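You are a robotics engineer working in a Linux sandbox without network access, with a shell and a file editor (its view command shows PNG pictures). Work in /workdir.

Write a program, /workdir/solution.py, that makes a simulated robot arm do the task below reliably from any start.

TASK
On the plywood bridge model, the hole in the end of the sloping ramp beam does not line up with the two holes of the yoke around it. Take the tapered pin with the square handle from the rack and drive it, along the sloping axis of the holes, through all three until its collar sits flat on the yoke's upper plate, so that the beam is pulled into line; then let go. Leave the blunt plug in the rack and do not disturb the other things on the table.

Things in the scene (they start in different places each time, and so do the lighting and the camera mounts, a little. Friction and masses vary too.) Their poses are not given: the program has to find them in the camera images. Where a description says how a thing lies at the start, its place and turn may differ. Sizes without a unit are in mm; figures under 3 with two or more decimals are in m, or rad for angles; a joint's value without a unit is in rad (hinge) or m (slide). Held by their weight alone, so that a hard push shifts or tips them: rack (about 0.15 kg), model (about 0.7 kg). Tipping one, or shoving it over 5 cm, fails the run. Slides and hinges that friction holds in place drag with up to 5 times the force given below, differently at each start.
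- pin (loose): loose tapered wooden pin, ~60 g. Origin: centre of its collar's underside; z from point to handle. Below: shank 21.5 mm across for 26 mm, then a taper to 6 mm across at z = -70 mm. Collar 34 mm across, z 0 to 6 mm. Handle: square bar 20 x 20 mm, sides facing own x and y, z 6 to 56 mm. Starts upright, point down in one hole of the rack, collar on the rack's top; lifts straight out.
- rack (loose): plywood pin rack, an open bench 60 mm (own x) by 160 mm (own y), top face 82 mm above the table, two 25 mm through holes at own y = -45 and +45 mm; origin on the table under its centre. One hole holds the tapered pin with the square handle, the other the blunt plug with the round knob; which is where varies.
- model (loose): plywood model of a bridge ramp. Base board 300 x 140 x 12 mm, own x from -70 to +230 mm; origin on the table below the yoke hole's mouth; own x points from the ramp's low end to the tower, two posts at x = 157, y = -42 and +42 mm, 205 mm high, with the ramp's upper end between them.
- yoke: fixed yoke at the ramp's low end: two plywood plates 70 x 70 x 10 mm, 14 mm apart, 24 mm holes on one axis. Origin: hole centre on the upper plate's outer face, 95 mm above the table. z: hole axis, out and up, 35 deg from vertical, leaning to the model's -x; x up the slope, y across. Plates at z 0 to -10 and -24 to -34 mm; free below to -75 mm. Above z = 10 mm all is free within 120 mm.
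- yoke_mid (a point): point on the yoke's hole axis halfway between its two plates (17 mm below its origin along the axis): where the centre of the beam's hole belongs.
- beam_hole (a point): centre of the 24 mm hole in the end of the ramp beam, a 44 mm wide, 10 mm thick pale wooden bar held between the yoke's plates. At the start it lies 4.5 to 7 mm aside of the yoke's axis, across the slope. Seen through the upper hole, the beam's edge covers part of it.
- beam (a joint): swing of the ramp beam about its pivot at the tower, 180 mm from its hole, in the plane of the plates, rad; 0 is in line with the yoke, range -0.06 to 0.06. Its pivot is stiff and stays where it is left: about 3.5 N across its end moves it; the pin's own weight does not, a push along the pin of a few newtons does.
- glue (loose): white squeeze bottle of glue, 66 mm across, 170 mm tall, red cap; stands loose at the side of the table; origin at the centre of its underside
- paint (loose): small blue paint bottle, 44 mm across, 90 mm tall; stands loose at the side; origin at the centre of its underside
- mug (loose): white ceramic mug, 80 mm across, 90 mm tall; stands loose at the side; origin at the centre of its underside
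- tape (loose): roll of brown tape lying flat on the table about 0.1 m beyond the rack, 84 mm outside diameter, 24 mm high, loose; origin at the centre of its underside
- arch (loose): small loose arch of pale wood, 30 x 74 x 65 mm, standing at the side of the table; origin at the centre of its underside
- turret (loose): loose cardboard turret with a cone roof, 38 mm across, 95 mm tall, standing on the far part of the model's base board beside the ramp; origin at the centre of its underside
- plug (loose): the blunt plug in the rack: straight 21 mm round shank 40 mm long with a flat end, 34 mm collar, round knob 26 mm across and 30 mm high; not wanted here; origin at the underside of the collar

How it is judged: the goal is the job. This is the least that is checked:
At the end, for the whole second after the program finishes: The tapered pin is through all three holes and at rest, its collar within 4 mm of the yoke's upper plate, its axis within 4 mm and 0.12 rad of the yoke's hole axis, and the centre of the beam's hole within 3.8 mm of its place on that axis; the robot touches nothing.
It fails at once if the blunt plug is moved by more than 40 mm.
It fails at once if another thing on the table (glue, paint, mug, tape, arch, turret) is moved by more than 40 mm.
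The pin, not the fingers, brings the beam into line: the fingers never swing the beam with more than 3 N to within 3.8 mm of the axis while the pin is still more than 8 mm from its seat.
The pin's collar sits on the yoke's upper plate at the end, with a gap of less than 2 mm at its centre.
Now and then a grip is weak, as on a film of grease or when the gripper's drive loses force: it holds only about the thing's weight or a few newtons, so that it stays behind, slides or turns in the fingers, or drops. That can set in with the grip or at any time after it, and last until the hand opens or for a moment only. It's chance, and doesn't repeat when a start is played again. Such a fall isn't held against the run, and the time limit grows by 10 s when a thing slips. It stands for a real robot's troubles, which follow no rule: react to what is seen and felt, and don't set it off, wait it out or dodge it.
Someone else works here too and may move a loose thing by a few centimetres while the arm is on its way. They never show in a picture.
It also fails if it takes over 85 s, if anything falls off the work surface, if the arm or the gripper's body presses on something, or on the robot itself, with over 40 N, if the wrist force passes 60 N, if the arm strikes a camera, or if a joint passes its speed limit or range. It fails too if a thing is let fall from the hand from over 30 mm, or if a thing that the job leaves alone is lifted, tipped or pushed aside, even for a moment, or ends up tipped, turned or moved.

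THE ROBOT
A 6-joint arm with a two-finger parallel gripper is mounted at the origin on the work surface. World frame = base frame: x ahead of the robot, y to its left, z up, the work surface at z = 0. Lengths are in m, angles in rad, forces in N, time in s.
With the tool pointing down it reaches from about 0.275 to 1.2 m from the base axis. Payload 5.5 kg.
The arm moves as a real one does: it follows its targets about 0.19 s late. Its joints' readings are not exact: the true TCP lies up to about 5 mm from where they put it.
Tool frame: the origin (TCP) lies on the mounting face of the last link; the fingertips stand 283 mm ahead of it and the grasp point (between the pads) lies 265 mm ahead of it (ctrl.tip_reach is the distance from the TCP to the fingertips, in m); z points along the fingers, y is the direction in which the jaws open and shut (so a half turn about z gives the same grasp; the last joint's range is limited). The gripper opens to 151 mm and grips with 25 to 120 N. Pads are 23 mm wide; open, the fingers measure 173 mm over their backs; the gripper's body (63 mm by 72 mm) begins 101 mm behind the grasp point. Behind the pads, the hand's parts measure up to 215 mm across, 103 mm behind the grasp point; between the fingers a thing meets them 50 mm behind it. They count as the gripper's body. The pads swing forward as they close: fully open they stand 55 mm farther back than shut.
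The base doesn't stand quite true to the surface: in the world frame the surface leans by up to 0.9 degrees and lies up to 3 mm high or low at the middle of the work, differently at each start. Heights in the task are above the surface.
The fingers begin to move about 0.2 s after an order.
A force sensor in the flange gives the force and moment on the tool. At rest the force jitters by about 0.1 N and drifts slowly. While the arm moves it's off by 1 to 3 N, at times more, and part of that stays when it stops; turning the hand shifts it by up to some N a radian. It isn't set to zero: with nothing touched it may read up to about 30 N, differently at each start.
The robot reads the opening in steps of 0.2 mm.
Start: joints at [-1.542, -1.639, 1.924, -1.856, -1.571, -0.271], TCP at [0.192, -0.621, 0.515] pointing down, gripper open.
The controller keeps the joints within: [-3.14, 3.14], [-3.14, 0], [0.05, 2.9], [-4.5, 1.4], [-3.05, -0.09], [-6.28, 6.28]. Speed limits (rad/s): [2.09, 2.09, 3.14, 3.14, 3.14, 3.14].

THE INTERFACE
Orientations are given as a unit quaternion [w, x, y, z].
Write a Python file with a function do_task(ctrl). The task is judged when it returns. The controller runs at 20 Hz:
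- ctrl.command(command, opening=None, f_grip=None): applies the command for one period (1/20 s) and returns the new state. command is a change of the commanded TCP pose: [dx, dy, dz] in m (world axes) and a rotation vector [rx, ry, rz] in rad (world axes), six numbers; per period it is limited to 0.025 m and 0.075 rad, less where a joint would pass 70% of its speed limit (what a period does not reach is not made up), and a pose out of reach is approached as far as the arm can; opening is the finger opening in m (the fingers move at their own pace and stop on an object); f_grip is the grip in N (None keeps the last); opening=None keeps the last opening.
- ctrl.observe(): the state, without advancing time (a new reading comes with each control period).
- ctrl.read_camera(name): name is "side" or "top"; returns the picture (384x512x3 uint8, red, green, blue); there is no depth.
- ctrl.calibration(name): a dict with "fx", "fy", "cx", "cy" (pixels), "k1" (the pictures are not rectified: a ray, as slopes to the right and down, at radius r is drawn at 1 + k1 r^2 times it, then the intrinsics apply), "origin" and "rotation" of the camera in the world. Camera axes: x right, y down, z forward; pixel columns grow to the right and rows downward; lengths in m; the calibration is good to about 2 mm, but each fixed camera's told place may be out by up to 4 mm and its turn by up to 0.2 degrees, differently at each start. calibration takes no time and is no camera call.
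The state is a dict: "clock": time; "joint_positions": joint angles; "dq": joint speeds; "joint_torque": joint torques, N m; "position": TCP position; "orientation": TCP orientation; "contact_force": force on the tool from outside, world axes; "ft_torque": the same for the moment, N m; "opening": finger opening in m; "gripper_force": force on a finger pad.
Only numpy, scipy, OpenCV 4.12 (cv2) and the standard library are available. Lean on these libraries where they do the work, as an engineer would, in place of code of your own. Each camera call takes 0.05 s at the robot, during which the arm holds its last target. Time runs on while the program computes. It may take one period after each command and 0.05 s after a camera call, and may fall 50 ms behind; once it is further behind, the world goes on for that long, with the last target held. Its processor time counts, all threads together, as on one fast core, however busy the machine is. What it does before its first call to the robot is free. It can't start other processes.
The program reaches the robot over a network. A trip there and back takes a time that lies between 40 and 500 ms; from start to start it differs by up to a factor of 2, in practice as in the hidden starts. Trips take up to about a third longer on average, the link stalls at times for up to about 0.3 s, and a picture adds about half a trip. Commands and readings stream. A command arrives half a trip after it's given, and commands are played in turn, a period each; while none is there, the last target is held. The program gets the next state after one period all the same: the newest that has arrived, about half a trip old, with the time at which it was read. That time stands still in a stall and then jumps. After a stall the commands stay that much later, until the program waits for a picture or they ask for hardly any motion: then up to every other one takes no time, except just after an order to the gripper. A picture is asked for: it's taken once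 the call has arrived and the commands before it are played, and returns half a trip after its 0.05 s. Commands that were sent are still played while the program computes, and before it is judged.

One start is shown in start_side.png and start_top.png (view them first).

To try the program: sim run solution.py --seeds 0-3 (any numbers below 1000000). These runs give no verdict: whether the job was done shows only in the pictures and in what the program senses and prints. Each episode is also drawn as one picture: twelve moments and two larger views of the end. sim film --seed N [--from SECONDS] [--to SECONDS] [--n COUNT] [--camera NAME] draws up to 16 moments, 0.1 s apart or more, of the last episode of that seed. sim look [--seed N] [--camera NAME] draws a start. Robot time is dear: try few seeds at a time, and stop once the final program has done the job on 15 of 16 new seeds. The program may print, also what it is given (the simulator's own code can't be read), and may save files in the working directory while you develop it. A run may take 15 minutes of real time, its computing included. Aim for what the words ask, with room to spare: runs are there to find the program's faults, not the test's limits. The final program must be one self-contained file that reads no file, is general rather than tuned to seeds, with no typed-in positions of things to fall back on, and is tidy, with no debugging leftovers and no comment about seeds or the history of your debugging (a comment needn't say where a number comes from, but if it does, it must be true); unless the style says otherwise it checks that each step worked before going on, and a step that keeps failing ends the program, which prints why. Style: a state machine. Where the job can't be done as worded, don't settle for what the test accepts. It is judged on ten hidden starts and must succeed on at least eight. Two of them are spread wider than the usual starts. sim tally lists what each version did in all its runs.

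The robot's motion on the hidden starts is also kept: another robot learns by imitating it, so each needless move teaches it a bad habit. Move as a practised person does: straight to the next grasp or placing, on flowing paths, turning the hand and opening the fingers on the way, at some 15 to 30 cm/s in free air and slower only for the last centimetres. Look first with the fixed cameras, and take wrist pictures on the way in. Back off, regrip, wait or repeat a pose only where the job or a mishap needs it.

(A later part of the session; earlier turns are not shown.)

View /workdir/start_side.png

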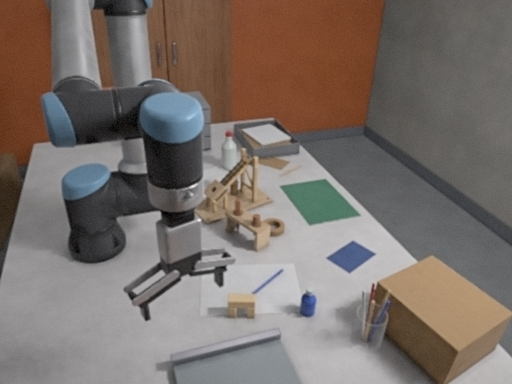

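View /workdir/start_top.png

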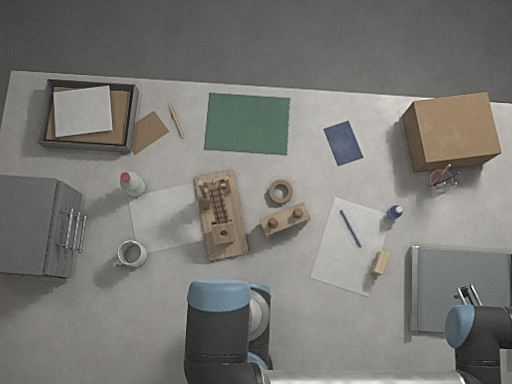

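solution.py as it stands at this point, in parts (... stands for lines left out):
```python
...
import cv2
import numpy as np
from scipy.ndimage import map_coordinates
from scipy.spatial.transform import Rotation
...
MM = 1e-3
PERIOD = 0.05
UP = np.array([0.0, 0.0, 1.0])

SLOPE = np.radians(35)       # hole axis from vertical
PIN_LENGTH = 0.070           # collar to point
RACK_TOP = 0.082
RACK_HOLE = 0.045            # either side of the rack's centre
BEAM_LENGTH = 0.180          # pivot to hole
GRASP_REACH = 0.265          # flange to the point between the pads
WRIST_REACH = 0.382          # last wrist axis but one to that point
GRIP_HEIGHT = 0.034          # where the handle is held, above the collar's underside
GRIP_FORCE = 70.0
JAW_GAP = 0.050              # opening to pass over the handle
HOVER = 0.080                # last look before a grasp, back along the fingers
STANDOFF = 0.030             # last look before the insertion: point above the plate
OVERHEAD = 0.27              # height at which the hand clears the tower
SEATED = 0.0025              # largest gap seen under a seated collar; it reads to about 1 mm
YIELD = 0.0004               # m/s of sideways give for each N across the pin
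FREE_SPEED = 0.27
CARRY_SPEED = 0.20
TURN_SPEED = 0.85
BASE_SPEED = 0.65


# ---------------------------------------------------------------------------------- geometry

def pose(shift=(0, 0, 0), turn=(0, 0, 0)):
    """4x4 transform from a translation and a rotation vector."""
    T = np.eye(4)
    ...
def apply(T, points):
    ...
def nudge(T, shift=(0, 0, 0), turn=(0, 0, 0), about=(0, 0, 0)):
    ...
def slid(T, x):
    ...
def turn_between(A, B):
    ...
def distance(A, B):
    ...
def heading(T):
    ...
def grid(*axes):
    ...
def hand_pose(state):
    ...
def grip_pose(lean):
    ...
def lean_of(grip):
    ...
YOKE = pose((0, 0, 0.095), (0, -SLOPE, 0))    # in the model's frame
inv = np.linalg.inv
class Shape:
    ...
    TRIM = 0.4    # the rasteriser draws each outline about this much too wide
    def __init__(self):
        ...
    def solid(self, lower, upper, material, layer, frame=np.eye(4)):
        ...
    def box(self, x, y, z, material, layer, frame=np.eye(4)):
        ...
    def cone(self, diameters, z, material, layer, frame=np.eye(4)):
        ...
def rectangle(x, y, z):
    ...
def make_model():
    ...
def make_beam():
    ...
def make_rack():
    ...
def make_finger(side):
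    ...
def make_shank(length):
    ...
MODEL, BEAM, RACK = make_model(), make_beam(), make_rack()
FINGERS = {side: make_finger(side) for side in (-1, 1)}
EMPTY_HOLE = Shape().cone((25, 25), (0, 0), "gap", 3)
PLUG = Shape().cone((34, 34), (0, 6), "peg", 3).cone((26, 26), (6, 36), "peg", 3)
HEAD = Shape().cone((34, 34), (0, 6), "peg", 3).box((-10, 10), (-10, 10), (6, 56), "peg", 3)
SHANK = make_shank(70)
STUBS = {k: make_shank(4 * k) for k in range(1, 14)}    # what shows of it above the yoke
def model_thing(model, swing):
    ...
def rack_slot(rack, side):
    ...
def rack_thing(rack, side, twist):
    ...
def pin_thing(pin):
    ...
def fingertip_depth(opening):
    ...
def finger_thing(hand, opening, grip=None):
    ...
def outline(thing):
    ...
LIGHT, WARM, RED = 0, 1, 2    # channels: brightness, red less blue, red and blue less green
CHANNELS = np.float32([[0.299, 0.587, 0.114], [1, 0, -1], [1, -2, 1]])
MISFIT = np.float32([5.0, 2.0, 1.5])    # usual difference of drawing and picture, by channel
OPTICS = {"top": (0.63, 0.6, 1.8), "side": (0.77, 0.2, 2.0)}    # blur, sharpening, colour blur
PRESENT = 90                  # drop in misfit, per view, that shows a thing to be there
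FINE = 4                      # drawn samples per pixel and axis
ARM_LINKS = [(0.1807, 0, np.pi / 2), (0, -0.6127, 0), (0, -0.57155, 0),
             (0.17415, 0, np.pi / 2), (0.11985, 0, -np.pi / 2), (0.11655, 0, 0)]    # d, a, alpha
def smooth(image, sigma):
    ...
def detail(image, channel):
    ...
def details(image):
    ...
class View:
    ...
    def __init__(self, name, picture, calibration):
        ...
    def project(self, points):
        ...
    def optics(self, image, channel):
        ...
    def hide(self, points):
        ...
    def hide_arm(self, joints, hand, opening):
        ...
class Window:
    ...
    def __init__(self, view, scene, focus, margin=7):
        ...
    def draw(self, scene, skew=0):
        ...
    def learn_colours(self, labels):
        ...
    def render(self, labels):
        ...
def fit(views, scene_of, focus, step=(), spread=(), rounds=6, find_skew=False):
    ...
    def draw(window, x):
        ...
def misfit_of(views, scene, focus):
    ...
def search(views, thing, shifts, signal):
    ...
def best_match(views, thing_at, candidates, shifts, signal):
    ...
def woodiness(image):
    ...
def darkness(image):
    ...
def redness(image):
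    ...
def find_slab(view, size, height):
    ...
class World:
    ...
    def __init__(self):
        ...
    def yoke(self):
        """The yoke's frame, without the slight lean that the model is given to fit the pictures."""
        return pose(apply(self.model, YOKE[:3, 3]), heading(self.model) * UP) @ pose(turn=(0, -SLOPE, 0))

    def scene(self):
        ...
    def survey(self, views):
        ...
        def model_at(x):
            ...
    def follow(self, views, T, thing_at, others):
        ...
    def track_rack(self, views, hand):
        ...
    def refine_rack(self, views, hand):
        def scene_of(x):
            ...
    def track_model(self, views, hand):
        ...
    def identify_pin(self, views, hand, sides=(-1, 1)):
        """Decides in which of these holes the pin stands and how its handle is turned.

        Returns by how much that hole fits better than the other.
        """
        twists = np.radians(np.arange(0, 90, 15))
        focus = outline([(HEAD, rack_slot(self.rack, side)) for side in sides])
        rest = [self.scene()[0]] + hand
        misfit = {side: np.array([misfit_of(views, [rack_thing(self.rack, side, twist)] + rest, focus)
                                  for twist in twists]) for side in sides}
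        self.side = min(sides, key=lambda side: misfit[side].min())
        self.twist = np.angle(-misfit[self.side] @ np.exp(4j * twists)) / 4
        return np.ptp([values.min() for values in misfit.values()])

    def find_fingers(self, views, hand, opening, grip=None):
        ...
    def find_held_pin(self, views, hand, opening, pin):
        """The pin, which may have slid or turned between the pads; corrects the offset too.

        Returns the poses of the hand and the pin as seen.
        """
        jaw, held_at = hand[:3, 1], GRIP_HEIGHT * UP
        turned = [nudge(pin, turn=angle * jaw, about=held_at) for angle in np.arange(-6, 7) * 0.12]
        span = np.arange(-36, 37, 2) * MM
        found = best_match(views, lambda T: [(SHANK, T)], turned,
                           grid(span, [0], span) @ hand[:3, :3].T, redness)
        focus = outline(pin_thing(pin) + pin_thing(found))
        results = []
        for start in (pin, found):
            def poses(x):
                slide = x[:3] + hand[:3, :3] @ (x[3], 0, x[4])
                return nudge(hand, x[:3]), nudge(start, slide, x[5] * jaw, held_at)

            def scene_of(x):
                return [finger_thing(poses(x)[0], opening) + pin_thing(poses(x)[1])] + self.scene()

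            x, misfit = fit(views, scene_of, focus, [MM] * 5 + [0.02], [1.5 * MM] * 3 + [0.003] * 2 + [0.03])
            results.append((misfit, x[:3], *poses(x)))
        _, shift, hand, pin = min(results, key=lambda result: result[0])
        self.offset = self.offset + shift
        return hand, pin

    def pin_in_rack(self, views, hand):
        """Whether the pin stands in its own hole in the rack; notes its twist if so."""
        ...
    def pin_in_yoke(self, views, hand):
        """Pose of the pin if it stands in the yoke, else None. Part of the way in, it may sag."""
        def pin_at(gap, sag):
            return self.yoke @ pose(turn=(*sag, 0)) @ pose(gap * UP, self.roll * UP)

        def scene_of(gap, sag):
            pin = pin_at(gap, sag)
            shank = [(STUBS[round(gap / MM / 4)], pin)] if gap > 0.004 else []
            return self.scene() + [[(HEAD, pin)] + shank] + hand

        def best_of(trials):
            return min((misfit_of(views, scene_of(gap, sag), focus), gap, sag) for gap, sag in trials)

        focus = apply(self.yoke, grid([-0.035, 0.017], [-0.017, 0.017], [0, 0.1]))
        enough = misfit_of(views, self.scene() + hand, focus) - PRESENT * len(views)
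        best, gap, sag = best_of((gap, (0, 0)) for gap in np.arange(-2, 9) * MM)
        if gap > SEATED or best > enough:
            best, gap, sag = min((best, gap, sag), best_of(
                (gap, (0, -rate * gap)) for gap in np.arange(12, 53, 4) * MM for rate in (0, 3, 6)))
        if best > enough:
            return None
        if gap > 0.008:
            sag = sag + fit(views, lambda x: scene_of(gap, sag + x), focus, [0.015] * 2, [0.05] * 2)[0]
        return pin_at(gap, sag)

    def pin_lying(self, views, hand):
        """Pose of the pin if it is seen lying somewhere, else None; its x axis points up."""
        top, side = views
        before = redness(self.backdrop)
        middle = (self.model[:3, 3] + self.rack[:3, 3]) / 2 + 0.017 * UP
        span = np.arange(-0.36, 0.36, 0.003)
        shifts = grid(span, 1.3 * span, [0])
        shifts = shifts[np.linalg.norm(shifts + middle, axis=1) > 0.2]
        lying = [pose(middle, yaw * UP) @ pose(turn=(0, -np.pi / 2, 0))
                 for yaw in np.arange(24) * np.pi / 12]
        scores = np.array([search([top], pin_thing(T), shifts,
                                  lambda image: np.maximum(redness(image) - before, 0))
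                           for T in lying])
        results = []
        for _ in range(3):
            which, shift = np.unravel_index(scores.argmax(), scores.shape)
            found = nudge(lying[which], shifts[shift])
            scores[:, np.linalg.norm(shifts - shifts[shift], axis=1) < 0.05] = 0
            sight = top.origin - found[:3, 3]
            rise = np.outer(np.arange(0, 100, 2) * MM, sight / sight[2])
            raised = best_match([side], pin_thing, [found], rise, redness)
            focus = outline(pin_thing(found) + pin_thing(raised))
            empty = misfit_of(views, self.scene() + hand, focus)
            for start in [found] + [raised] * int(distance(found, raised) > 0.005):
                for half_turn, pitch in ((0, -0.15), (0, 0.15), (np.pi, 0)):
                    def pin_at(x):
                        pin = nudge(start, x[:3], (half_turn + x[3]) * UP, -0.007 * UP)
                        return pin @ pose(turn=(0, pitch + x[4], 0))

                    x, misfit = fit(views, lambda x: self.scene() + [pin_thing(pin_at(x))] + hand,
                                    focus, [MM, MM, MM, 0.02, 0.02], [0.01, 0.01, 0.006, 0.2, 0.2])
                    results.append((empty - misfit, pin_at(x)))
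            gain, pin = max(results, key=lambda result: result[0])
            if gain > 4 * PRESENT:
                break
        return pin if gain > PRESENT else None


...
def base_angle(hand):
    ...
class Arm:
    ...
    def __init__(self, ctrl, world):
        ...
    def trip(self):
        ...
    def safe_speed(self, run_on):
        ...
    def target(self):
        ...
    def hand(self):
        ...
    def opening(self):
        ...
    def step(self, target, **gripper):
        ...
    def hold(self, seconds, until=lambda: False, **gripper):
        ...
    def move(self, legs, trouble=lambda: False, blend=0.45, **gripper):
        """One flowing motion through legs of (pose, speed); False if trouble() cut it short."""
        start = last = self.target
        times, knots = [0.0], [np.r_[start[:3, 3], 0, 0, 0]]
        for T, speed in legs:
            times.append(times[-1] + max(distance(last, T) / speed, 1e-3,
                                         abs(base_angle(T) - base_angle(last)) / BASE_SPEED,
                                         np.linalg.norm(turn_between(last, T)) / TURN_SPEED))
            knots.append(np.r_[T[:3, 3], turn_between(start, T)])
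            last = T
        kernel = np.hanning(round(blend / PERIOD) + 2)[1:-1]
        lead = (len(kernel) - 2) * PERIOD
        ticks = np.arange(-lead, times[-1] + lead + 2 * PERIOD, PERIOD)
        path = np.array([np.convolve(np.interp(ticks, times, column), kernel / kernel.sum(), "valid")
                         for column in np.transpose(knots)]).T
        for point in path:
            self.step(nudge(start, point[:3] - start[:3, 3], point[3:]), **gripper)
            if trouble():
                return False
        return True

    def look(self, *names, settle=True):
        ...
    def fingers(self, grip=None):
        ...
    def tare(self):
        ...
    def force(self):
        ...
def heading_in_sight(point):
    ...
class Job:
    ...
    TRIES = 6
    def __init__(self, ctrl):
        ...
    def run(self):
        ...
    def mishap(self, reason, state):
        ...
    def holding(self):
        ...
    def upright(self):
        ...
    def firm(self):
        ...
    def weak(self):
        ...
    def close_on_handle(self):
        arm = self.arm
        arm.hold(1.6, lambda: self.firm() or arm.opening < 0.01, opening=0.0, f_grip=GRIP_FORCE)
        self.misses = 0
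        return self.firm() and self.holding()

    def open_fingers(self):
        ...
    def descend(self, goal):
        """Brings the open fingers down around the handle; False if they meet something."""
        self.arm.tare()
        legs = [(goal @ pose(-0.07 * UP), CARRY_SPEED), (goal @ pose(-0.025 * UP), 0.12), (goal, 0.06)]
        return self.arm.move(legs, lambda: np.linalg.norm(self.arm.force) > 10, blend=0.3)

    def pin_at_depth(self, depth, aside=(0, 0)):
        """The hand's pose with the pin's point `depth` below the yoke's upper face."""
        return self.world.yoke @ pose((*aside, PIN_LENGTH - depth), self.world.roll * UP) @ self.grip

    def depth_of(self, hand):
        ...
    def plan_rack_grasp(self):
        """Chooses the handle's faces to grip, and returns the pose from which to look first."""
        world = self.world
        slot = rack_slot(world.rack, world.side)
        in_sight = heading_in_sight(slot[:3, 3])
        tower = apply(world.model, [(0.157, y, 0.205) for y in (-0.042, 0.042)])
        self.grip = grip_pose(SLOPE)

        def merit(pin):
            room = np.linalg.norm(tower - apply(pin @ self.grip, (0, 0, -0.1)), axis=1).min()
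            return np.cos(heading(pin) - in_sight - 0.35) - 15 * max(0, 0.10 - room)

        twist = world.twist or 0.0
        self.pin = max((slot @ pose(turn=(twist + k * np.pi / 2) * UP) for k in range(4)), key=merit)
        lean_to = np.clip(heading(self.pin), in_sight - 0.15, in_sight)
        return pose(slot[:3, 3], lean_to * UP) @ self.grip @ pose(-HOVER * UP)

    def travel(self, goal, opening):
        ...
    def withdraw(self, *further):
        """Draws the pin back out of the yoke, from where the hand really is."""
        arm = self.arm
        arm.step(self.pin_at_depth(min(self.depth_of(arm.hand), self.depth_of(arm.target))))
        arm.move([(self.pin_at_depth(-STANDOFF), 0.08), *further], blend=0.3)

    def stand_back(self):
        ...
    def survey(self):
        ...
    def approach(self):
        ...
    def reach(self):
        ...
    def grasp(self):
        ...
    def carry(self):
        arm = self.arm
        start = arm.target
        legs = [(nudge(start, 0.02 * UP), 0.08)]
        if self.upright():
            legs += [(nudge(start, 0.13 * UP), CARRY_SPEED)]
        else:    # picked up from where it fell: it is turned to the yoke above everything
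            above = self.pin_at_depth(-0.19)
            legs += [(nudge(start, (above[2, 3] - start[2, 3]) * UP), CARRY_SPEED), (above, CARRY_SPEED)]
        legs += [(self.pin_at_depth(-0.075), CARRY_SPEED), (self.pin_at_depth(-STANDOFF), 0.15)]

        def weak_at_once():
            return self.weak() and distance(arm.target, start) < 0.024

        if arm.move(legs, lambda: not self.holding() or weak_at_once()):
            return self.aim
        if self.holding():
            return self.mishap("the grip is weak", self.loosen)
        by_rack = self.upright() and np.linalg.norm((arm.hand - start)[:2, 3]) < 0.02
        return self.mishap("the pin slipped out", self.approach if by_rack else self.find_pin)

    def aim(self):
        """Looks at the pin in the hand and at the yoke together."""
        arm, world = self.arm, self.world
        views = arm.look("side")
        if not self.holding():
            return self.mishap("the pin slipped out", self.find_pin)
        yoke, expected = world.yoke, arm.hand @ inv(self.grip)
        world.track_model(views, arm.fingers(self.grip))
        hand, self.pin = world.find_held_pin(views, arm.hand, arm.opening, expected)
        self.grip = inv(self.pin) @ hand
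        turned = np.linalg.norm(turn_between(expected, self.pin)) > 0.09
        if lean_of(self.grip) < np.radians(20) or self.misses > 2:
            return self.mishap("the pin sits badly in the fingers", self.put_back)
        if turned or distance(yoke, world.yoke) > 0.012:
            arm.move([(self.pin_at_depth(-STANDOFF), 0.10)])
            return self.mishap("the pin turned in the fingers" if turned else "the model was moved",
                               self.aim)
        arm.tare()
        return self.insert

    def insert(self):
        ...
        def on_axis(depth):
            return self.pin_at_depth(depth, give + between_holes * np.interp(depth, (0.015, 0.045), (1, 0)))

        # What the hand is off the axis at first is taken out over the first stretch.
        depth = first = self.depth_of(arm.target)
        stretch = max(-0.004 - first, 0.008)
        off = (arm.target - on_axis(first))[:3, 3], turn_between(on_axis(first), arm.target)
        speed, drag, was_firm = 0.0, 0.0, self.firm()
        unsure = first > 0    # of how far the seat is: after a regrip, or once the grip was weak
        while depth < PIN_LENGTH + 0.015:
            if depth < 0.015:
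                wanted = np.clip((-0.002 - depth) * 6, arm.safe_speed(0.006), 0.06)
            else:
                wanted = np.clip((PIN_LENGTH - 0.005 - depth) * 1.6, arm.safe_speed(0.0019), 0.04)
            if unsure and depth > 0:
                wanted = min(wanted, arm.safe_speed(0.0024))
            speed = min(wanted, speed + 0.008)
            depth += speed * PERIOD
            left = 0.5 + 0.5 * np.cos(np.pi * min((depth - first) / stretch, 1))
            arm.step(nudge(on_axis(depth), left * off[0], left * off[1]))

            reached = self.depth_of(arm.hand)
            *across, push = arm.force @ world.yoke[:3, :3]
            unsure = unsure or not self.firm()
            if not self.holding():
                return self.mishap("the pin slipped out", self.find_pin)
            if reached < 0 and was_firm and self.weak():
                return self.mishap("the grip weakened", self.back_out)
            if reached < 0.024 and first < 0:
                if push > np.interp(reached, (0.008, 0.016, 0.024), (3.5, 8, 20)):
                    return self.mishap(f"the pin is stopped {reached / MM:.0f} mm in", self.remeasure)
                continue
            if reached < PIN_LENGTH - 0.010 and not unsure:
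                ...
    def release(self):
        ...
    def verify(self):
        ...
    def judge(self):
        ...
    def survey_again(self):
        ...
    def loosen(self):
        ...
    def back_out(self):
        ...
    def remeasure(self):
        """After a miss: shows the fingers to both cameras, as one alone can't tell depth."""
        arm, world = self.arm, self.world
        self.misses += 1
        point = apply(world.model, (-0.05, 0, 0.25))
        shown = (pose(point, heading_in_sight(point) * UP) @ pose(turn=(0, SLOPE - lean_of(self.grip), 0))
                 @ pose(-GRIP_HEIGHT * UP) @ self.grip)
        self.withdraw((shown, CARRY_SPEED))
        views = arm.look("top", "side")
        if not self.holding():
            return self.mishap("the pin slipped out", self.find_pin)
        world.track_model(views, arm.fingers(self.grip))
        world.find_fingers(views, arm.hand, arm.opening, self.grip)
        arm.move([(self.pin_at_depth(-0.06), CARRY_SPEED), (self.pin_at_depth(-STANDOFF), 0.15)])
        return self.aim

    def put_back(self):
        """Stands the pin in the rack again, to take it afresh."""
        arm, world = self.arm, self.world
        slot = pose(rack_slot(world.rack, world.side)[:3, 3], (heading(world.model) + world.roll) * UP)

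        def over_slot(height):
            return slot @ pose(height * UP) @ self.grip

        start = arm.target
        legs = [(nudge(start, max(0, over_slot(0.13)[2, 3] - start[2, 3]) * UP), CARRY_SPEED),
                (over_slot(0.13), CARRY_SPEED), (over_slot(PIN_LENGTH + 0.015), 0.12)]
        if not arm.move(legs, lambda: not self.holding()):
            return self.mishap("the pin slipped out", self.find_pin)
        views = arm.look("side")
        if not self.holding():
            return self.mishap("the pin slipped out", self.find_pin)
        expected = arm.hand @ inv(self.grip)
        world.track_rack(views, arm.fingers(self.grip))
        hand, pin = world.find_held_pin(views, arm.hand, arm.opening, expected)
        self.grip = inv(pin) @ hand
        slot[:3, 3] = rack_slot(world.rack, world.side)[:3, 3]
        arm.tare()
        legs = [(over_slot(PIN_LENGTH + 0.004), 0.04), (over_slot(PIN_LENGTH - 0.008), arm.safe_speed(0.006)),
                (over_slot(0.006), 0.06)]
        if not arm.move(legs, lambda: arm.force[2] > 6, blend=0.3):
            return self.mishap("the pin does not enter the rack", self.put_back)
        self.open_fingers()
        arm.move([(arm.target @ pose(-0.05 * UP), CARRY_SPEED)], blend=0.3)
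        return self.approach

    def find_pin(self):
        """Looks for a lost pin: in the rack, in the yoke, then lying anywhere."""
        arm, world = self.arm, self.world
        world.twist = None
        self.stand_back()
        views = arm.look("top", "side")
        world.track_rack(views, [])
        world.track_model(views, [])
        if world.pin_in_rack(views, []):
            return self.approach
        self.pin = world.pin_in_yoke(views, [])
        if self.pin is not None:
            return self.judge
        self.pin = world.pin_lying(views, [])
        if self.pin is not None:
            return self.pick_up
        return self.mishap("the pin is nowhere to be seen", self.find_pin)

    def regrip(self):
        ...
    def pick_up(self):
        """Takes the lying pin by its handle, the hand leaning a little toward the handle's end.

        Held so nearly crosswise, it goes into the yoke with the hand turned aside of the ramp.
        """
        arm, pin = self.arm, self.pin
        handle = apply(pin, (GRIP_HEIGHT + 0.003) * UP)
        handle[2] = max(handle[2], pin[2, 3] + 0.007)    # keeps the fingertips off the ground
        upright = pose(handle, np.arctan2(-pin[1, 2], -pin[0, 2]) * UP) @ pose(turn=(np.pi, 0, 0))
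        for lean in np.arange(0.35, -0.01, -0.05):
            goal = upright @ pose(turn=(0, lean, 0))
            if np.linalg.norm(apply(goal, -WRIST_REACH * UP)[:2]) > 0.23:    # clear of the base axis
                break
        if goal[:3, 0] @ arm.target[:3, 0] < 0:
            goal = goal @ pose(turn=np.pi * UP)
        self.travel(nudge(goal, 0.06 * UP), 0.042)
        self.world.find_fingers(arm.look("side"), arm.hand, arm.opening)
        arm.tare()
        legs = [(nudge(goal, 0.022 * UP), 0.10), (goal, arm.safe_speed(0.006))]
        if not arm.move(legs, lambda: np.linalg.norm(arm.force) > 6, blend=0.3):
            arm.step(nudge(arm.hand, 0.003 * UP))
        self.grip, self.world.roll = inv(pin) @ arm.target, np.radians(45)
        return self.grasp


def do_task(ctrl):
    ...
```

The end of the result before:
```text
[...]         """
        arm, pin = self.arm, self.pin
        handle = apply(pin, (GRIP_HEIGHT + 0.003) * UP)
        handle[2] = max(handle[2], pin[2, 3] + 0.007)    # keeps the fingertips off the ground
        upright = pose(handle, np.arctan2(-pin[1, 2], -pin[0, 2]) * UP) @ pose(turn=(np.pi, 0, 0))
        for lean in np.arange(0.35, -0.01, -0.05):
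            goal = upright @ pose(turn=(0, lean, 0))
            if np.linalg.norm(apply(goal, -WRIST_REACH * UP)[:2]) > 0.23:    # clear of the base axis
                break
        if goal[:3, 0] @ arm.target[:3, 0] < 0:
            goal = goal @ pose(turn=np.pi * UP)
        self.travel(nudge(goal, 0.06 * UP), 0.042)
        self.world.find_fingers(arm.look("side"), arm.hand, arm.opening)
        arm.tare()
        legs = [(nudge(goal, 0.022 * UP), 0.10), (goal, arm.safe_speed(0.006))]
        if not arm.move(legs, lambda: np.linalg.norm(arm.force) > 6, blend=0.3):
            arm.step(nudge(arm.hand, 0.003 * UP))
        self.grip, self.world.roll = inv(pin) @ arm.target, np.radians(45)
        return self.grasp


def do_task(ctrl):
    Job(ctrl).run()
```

```bash
cd /workdir && cat dev/wrap.py && ls data | head -80 && awk 'length>100{print FILENAME": "FNR": "length}' solution.py; python -c "import pyflakes" ; sim tally | tail -40
```

```text
import sys,os; sys.path.insert(0,'/workdir')
import numpy as np, pickle, copy
import solution as S
np.set_printoptions(suppress=True,precision=1,linewidth=170)
class Proxy:
    def __init__(s,c):
        s.c=c; s.k='%d'%(abs(c.calibration('top')['origin'][0])*1e7); s.f=open('/workdir/data/r_%s.pkl'%s.k,'wb'); s.tag=''; s.tip_reach=c.tip_reach; print('id',s.k)
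    def w(s,*a): pickle.dump(a,s.f); s.f.flush()
    def observe(s): r=s.c.observe(); s.w('obs',r); return r
    def calibration(s,n): r=s.c.calibration(n); s.w('cal',n,r); return r
    def read_camera(s,n): r=s.c.read_camera(n); s.w('pic',n,r,s.tag); return r
    def command(s,d,**k): r=s.c.command(d,**k); s.w('cmd',d,k,r,s.tag,s.job.arm.command); return r
def instrument(J,p):
    p.job=J
    def mk(n,f):
        def g():
            p.tag=n; W=J.world; p.w('state',n,{k:v for k,v in W.__dict__.items() if k!='backdrop'},J.pin,J.grip); t=J.arm.state['clock']
            r=f()
            if W.model is not None:
                ex=''
                if n in('survey','approach','aim','verify','remeasure'): ex='yoke %s sw %.3f rack %s side %d tw %s off %s trip %.2f'%(W.yoke[:3,3]*1e3,W.swing,W.rack[:3,3]*1e3,W.side,None if W.twist is None else round(np.degrees(W.twist)),W.offset*1e3,J.arm.trip)
                if n=='aim': ex+=' grip %s %.1f'%(J.grip[:3,3]*1e3,np.degrees(np.arccos(-J.grip[2,2])))
                if n in('grasp','carry','insert'): ex='open %.1f gf %.0f'%(J.arm.opening*1e3,J.arm.state['gripper_force'])
                print('%5.1f %s'%(t,n),ex)
            return r
        g.__name__=n; return g
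    for n in STATES:
        if hasattr(J,n): setattr(J,n,mk(n,getattr(J,n)))
STATES='survey approach grasp carry aim insert release verify find_pin put_back pick_up regrip reach_down back_out judge reach loosen survey_again remeasure'.split()
def do_task(ctrl):
    p=Proxy(ctrl); J=S.Job(p); instrument(J,p); J.run()
e_1787562.pkl
g_1587081.pkl
g_1702299.pkl
g_1703850.pkl
g_1787562.pkl
g_1831872.pkl
g_1892702.pkl
g_1901648.pkl
g_1959049.pkl
g_1998297.pkl
g_2139966.pkl
g_2276563.pkl
g_2297039.pkl
r_1587081.pkl
r_1702299.pkl
r_1703850.pkl
r_1706226.pkl
r_1742839.pkl
r_1759397.pkl
r_1787562.pkl
r_1831872.pkl
r_1892055.pkl
r_1892702.pkl
r_1901648.pkl
r_1902020.pkl
r_1919134.pkl
r_1959049.pkl
r_1998297.pkl
r_2060341.pkl
r_2139966.pkl
r_2226194.pkl
r_2276563.pkl
r_2297039.pkl
solution.py: 531: 105
solution.py: 615: 102
solution.py: 650: 109
solution.py: 677: 102
solution.py: 688: 103
solution.py: 796: 101
solution.py: 901: 103
solution.py: 906: 101
solution.py: 924: 101
solution.py: 996: 105
solution.py: 1036: 108
solution.py: 1065: 102
solution.py: 1122: 106
solution.py: 1136: 103
solution.py: 1155: 110
solution.py: 1203: 101
version 1, dev/grab.py: 2 runs, on seeds 0-1; peak wrist force 0 N, highest fall 0 mm, largest shift of a thing to be left alone 0 mm
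version 2, dev/grab.py: 12 runs, on seeds 0-11; peak wrist force 0 N, highest fall 0 mm, largest shift of a thing to be left alone 0 mm
version 3, dev/ex1.py: 2 runs, on seeds 2-3; peak wrist force 60 N, highest fall 0 mm, largest shift of a thing to be left alone 11 mm
version 4, dev/wrap.py: 8 runs, on seeds 3-9; peak wrist force 60 N, highest fall 0 mm, largest shift of a thing to be left alone 9 mm
version 5, dev/wrap.py: 6 runs, on seeds 7,11-15; peak wrist force 38 N, highest fall 0 mm, largest shift of a thing to be left alone 9 mm
version 6, dev/inj.py: 4 runs, on seeds 0-3; peak wrist force 61 N, highest fall 116 mm, largest shift of a thing to be left alone 39 mm
version 7, dev/slip.py: 2 runs, on seeds 16-17; peak wrist force 60 N, highest fall 0 mm, largest shift of a thing to be left alone 4 mm
version 8, dev/slip.py: 1 runs, on seeds 18; peak wrist force 46 N, highest fall 0 mm, largest shift of a thing to be left alone 4 mm
version 9, dev/slip.py: 1 runs, on seeds 19; peak wrist force 43 N, highest fall 0 mm, largest shift of a thing to be left alone 3 mm
version 10, dev/inj.py: 3 runs, on seeds 1-3; peak wrist force 46 N, highest fall 94 mm, largest shift of a thing to be left alone 3 mm
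version 11, dev/inj2.py: 5 runs, on seeds 4,8,10; peak wrist force 26 N, highest fall 8 mm, largest shift of a thing to be left alone 23 mm
The program as it stands hasn't run.
```

```bash
cd /workdir && cat > dev/close.py <<'E'
import pickle,glob,numpy as np
for f in sorted(glob.glob('/workdir/data/r_*.pkl')):
    rec=[]
    with open(f,'rb') as h:
        while True:
            try: rec.append(pickle.load(h))
            except Exception: break
    runs=[];cur=None
    for r in rec:
        if r[0]=='state':
            cur=[] if r[1]=='grasp' else None
            if cur is not None: runs.append(cur)
        elif r[0]=='cmd' and cur is not None: cur.append(r[3])
    for c in runs:
        k=[i for i,s in enumerate(c) if s['opening']<0.031]
        if not k: continue
        t0=c[k[0]]['clock']
        print(f[-11:-4],' '.join('%.2f/%.1f/%.0f'%(s['clock']-t0,s['opening']*1e3,s['gripper_force']) for s in c[k[0]:][:12]), len(c))
E
python dev/close.py
```

```text
1587081 0.00/27.8/0 0.04/21.1/1 0.10/17.7/70 56
1702299 0.00/30.5/0 0.05/22.4/0 0.08/18.1/59 18
1703850 0.00/27.8/0 0.03/22.4/0 0.08/17.7/69 45
1706226 0.00/26.4/0 0.03/22.4/0 0.09/17.7/70 57
1706226 0.00/29.1/0 0.05/21.1/0 0.11/17.5/70 56
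1742839 0.00/30.5/0 0.04/23.7/0 0.10/18.4/68 49
1759397 0.00/26.4/0 0.04/19.7/4 0.10/17.7/70 67
1787562 0.00/29.1/0 0.05/21.1/0 0.11/17.7/69 14
1787562 0.00/22.4/0 0.07/15.5/72 13
1831872 0.00/26.4/0 0.03/21.1/11 0.10/17.9/68 67
1892055 0.00/27.8/0 0.05/19.9/19 0.11/17.9/69 37
1892702 0.00/30.5/0 0.03/25.1/2 0.08/21.1/69 45
1892702 0.00/30.5/0 0.05/22.8/30 0.10/20.6/69 48
1901648 0.00/30.5/0 0.06/21.1/0 0.09/17.9/69 16
1902020 0.00/29.1/0 0.03/25.1/0 0.10/19.9/24 39
1902020 0.00/30.5/0 0.05/22.4/0 0.10/20.2/24 36
1902020 0.00/22.4/0 0.01/21.1/0 0.09/19.3/25 37
1919134 0.00/25.1/0 0.07/17.7/69 45
1959049 0.00/27.8/0 0.04/21.3/14 0.07/18.4/67 15
1959049 0.00/30.5/0 0.06/21.7/40 0.10/19.3/71 14
1959049 0.00/26.4/0 0.07/16.8/56 15
1959049 0.00/26.4/0 0.07/19.5/71 14
1998297 0.00/23.7/0 0.02/21.1/2 0.09/17.7/69 40
2060341 0.00/29.1/0 0.08/17.7/69 47
2139966 0.00/30.5/0 0.04/23.7/0 0.09/17.9/69 18
2226194 0.00/26.4/0 0.04/19.9/19 0.10/17.9/69 40
2276563 0.00/29.1/0 0.05/21.1/0 0.07/18.1/60 15
2276563 0.00/20.2/31 0.05/18.4/68 15
2297039 0.00/25.1/0 0.06/18.1/68 41
```

```bash
cd /workdir && cp solution.py dev/before_tidy.py && cat > dev/tidy.py <<'E'
s=open('/workdir/solution.py').read()
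def R(a,b):
    global s
    assert s.count(a)==1,(s.count(a),a)
    s=s.replace(a,b)
R('''GRASP_REACH = 0.265          # flange to the point between the pads
WRIST_REACH = 0.382          # last wrist axis but one to that point
GRIP_HEIGHT''','''GRASP_REACH = 0.265          # flange to the point between the pads
WRIST_REACH = 0.382          # wrist centre to that point

GRIP_HEIGHT''')
R('''FREE_SPEED = 0.27
CARRY_SPEED = 0.20
TURN_SPEED = 0.85
BASE_SPEED = 0.65
''','''FREE_SPEED = 0.27            # m/s
CARRY_SPEED = 0.20           # m/s
TURN_SPEED = 0.85            # rad/s of the hand
BASE_SPEED = 0.65            # rad/s of the first joint
''')
R('''        return pose(apply(self.model, YOKE[:3, 3]), heading(self.model) * UP) @ pose(turn=(0, -SLOPE, 0))
''','''        level = pose(apply(self.model, YOKE[:3, 3]), heading(self.model) * UP)
        return level @ pose(turn=(0, -SLOPE, 0))
''')
R('''        misfit = {side: np.array([misfit_of(views, [rack_thing(self.rack, side, twist)] + rest, focus)
                                  for twist in twists]) for side in sides}
''','''        misfit = {side: np.array([misfit_of(views, [rack_thing(self.rack, side, t)] + rest, focus)
                                  for t in twists]) for side in sides}
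''')
R('''            x, misfit = fit(views, scene_of, focus, [MM] * 5 + [0.02], [1.5 * MM] * 3 + [0.003] * 2 + [0.03])
''','''            x, misfit = fit(views, scene_of, focus, [MM] * 5 + [0.02],
                            [1.5 * MM] * 3 + [0.003] * 2 + [0.03])
''')
R('''            return min((misfit_of(views, scene_of(gap, sag), focus), gap, sag) for gap, sag in trials)
''','''            return min((misfit_of(views, scene_of(*trial), focus), *trial) for trial in trials)
''')
R('''            sag = sag + fit(views, lambda x: scene_of(gap, sag + x), focus, [0.015] * 2, [0.05] * 2)[0]
''','''            x, _ = fit(views, lambda x: scene_of(gap, sag + x), focus, [0.015] * 2, [0.05] * 2)
            sag = sag + x
''')
R('def pin_lying(self, views, hand):','def pin_lying(self, views):')
R('empty = misfit_of(views, self.scene() + hand, focus)\n','empty = misfit_of(views, self.scene(), focus)\n')
R('''lambda x: self.scene() + [pin_thing(pin_at(x))] + hand,
                                    focus, [MM''','''lambda x: self.scene() + [pin_thing(pin_at(x))], focus,
                                    [MM''')
R('world.pin_lying(views, [])','world.pin_lying(views)')
R('''        kernel = np.hanning(round(blend / PERIOD) + 2)[1:-1]
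''','''        kernel = np.hanning(round(blend / PERIOD) + 2)[1:-1]
        kernel /= kernel.sum()
''')
R('kernel / kernel.sum(), "valid")','kernel, "valid")')
R('''        arm = self.arm
        arm.hold(1.6, lambda: self.firm() or arm.opening < 0.01, opening=0.0, f_grip=GRIP_FORCE)
''','''        """Shuts the fingers; says whether they have a firm grip on the handle."""
        arm = self.arm
        arm.hold(2.0, lambda: arm.opening < 0.031, opening=0.0, f_grip=GRIP_FORCE)
        met = arm.state["clock"]    # from here the pads take about 0.1 s to press
        arm.hold(1.0, lambda: self.firm() or arm.state["clock"] > met + 0.25)
''')
R('''        legs = [(goal @ pose(-0.07 * UP), CARRY_SPEED), (goal @ pose(-0.025 * UP), 0.12), (goal, 0.06)]
''','''        legs = [(goal @ pose(-0.07 * UP), CARRY_SPEED), (goal @ pose(-0.025 * UP), 0.12),
                (goal, 0.06)]
''')
R('''        return self.world.yoke @ pose((*aside, PIN_LENGTH - depth), self.world.roll * UP) @ self.grip
''','''        pin = self.world.yoke @ pose((*aside, PIN_LENGTH - depth), self.world.roll * UP)
        return pin @ self.grip
''')
R('''        self.pin = max((slot @ pose(turn=(twist + k * np.pi / 2) * UP) for k in range(4)), key=merit)
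''','''        choices = [slot @ pose(turn=(twist + k * np.pi / 2) * UP) for k in range(4)]
        self.pin = max(choices, key=merit)
''')
R('''            legs += [(nudge(start, (above[2, 3] - start[2, 3]) * UP), CARRY_SPEED), (above, CARRY_SPEED)]
''','''            raised = nudge(start, (above[2, 3] - start[2, 3]) * UP)
            legs += [(raised, CARRY_SPEED), (above, CARRY_SPEED)]
''')
R('distance(arm.target, start) < 0.024','distance(arm.target, start) < 0.020')
R('''            return self.pin_at_depth(depth, give + between_holes * np.interp(depth, (0.015, 0.045), (1, 0)))
''','''            share = np.interp(depth, (0.015, 0.045), (1, 0))
            return self.pin_at_depth(depth, give + share * between_holes)
''')
R('''                    return self.mishap(f"the pin is stopped {reached / MM:.0f} mm in", self.remeasure)
''','''                    return self.mishap(f"the pin is stopped {reached / MM:.0f} mm in",
                                       self.remeasure)
''')
R('''        shown = (pose(point, heading_in_sight(point) * UP) @ pose(turn=(0, SLOPE - lean_of(self.grip), 0))
                 @ pose(-GRIP_HEIGHT * UP) @ self.grip)
''','''        handle = pose(point, heading_in_sight(point) * UP)
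        handle = handle @ pose(turn=(0, SLOPE - lean_of(self.grip), 0))
        shown = handle @ pose(-GRIP_HEIGHT * UP) @ self.grip
''')
R('''        slot = pose(rack_slot(world.rack, world.side)[:3, 3], (heading(world.model) + world.roll) * UP)
''','''        yaw = heading(world.model) + world.roll
        slot = pose(rack_slot(world.rack, world.side)[:3, 3], yaw * UP)
''')
R('''        legs = [(over_slot(PIN_LENGTH + 0.004), 0.04), (over_slot(PIN_LENGTH - 0.008), arm.safe_speed(0.006)),
                (over_slot(0.006), 0.06)]
''','''        legs = [(over_slot(PIN_LENGTH + 0.004), 0.04),
                (over_slot(PIN_LENGTH - 0.008), arm.safe_speed(0.006)), (over_slot(0.006), 0.06)]
''')
R('''            if np.linalg.norm(apply(goal, -WRIST_REACH * UP)[:2]) > 0.23:    # clear of the base axis
''','''            if np.linalg.norm(apply(goal, -WRIST_REACH * UP)[:2]) > 0.23:    # clear of the base
''')
R('''        if lean_of(self.grip) < np.radians(20) or self.misses > 2:
            return self.mishap("the pin sits badly in the fingers", self.put_back)
''','''        if lean_of(self.grip) < np.radians(20):
            return self.mishap("the pin sits badly in the fingers", self.put_back)
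        if self.misses > 2:
            return self.mishap("the pin keeps missing the holes in this grip", self.put_back)
''')
open('/workdir/solution.py','w').write(s)
E
python dev/tidy.py && awk 'length>100{print FNR": "length}' solution.py; python -m pyflakes solution.py; python -c "import solution"; sim run solution.py --seeds 100-103
```

```text
seed 100: ran (23.71 s, 1.31 s of it while the program computed)
  peaks (forces smoothed over 0.04 s; joint_speed as a share of its limit): {'wrist_N': 26.4, 'joint_speed': 0.25}
  printed:
    The pin is seated.
seed 101: ran (23.12 s, 1.48 s of it while the program computed)
  peaks (forces smoothed over 0.04 s; joint_speed as a share of its limit): {'wrist_N': 21.25, 'joint_speed': 0.25}
  printed:
    The pin is seated.
seed 102: ran (25.95 s, 1.32 s of it while the program computed)
  peaks (forces smoothed over 0.04 s; joint_speed as a share of its limit): {'wrist_N': 24.17, 'joint_speed': 0.23}
  printed:
    The pin is seated.
seed 103: ran (26.72 s, 1.89 s of it while the program computed)
  peaks (forces smoothed over 0.04 s; joint_speed as a share of its limit): {'wrist_N': 22.24, 'joint_speed': 0.31}
  printed:
    The pin is seated.
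seed 100 drawn, picture: /workdir/pics/film_50_100.png
seed 101 drawn, picture: /workdir/pics/film_50_101.png
seed 102 drawn, picture: /workdir/pics/film_50_102.png
seed 103 drawn, picture: /workdir/pics/film_50_103.png
4 run
```

View /workdir/pics/film_50_100.png

```bash
cd /workdir && sim tally | tail -3
```

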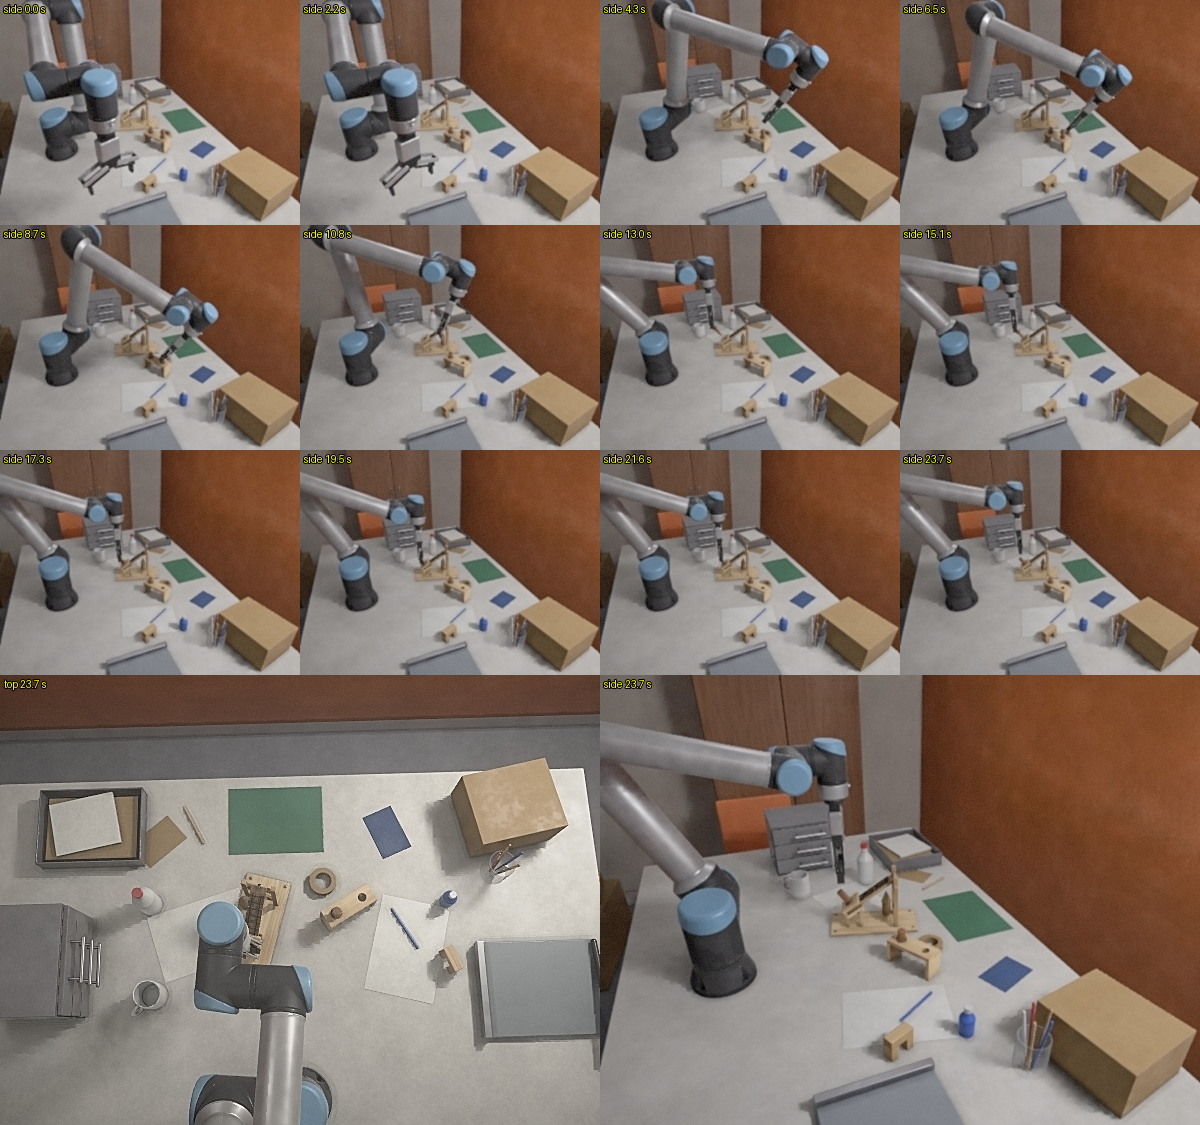

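```text
version 10, dev/inj.py: 3 runs, on seeds 1-3; peak wrist force 46 N, highest fall 94 mm, largest shift of a thing to be left alone 3 mm
version 11, dev/inj2.py: 5 runs, on seeds 4,8,10; peak wrist force 26 N, highest fall 8 mm, largest shift of a thing to be left alone 23 mm
version 12, solution.py as it stands: 4 runs, on seeds 100-103; peak wrist force 26 N, highest fall 0 mm, largest shift of a thing to be left alone 4 mm
```

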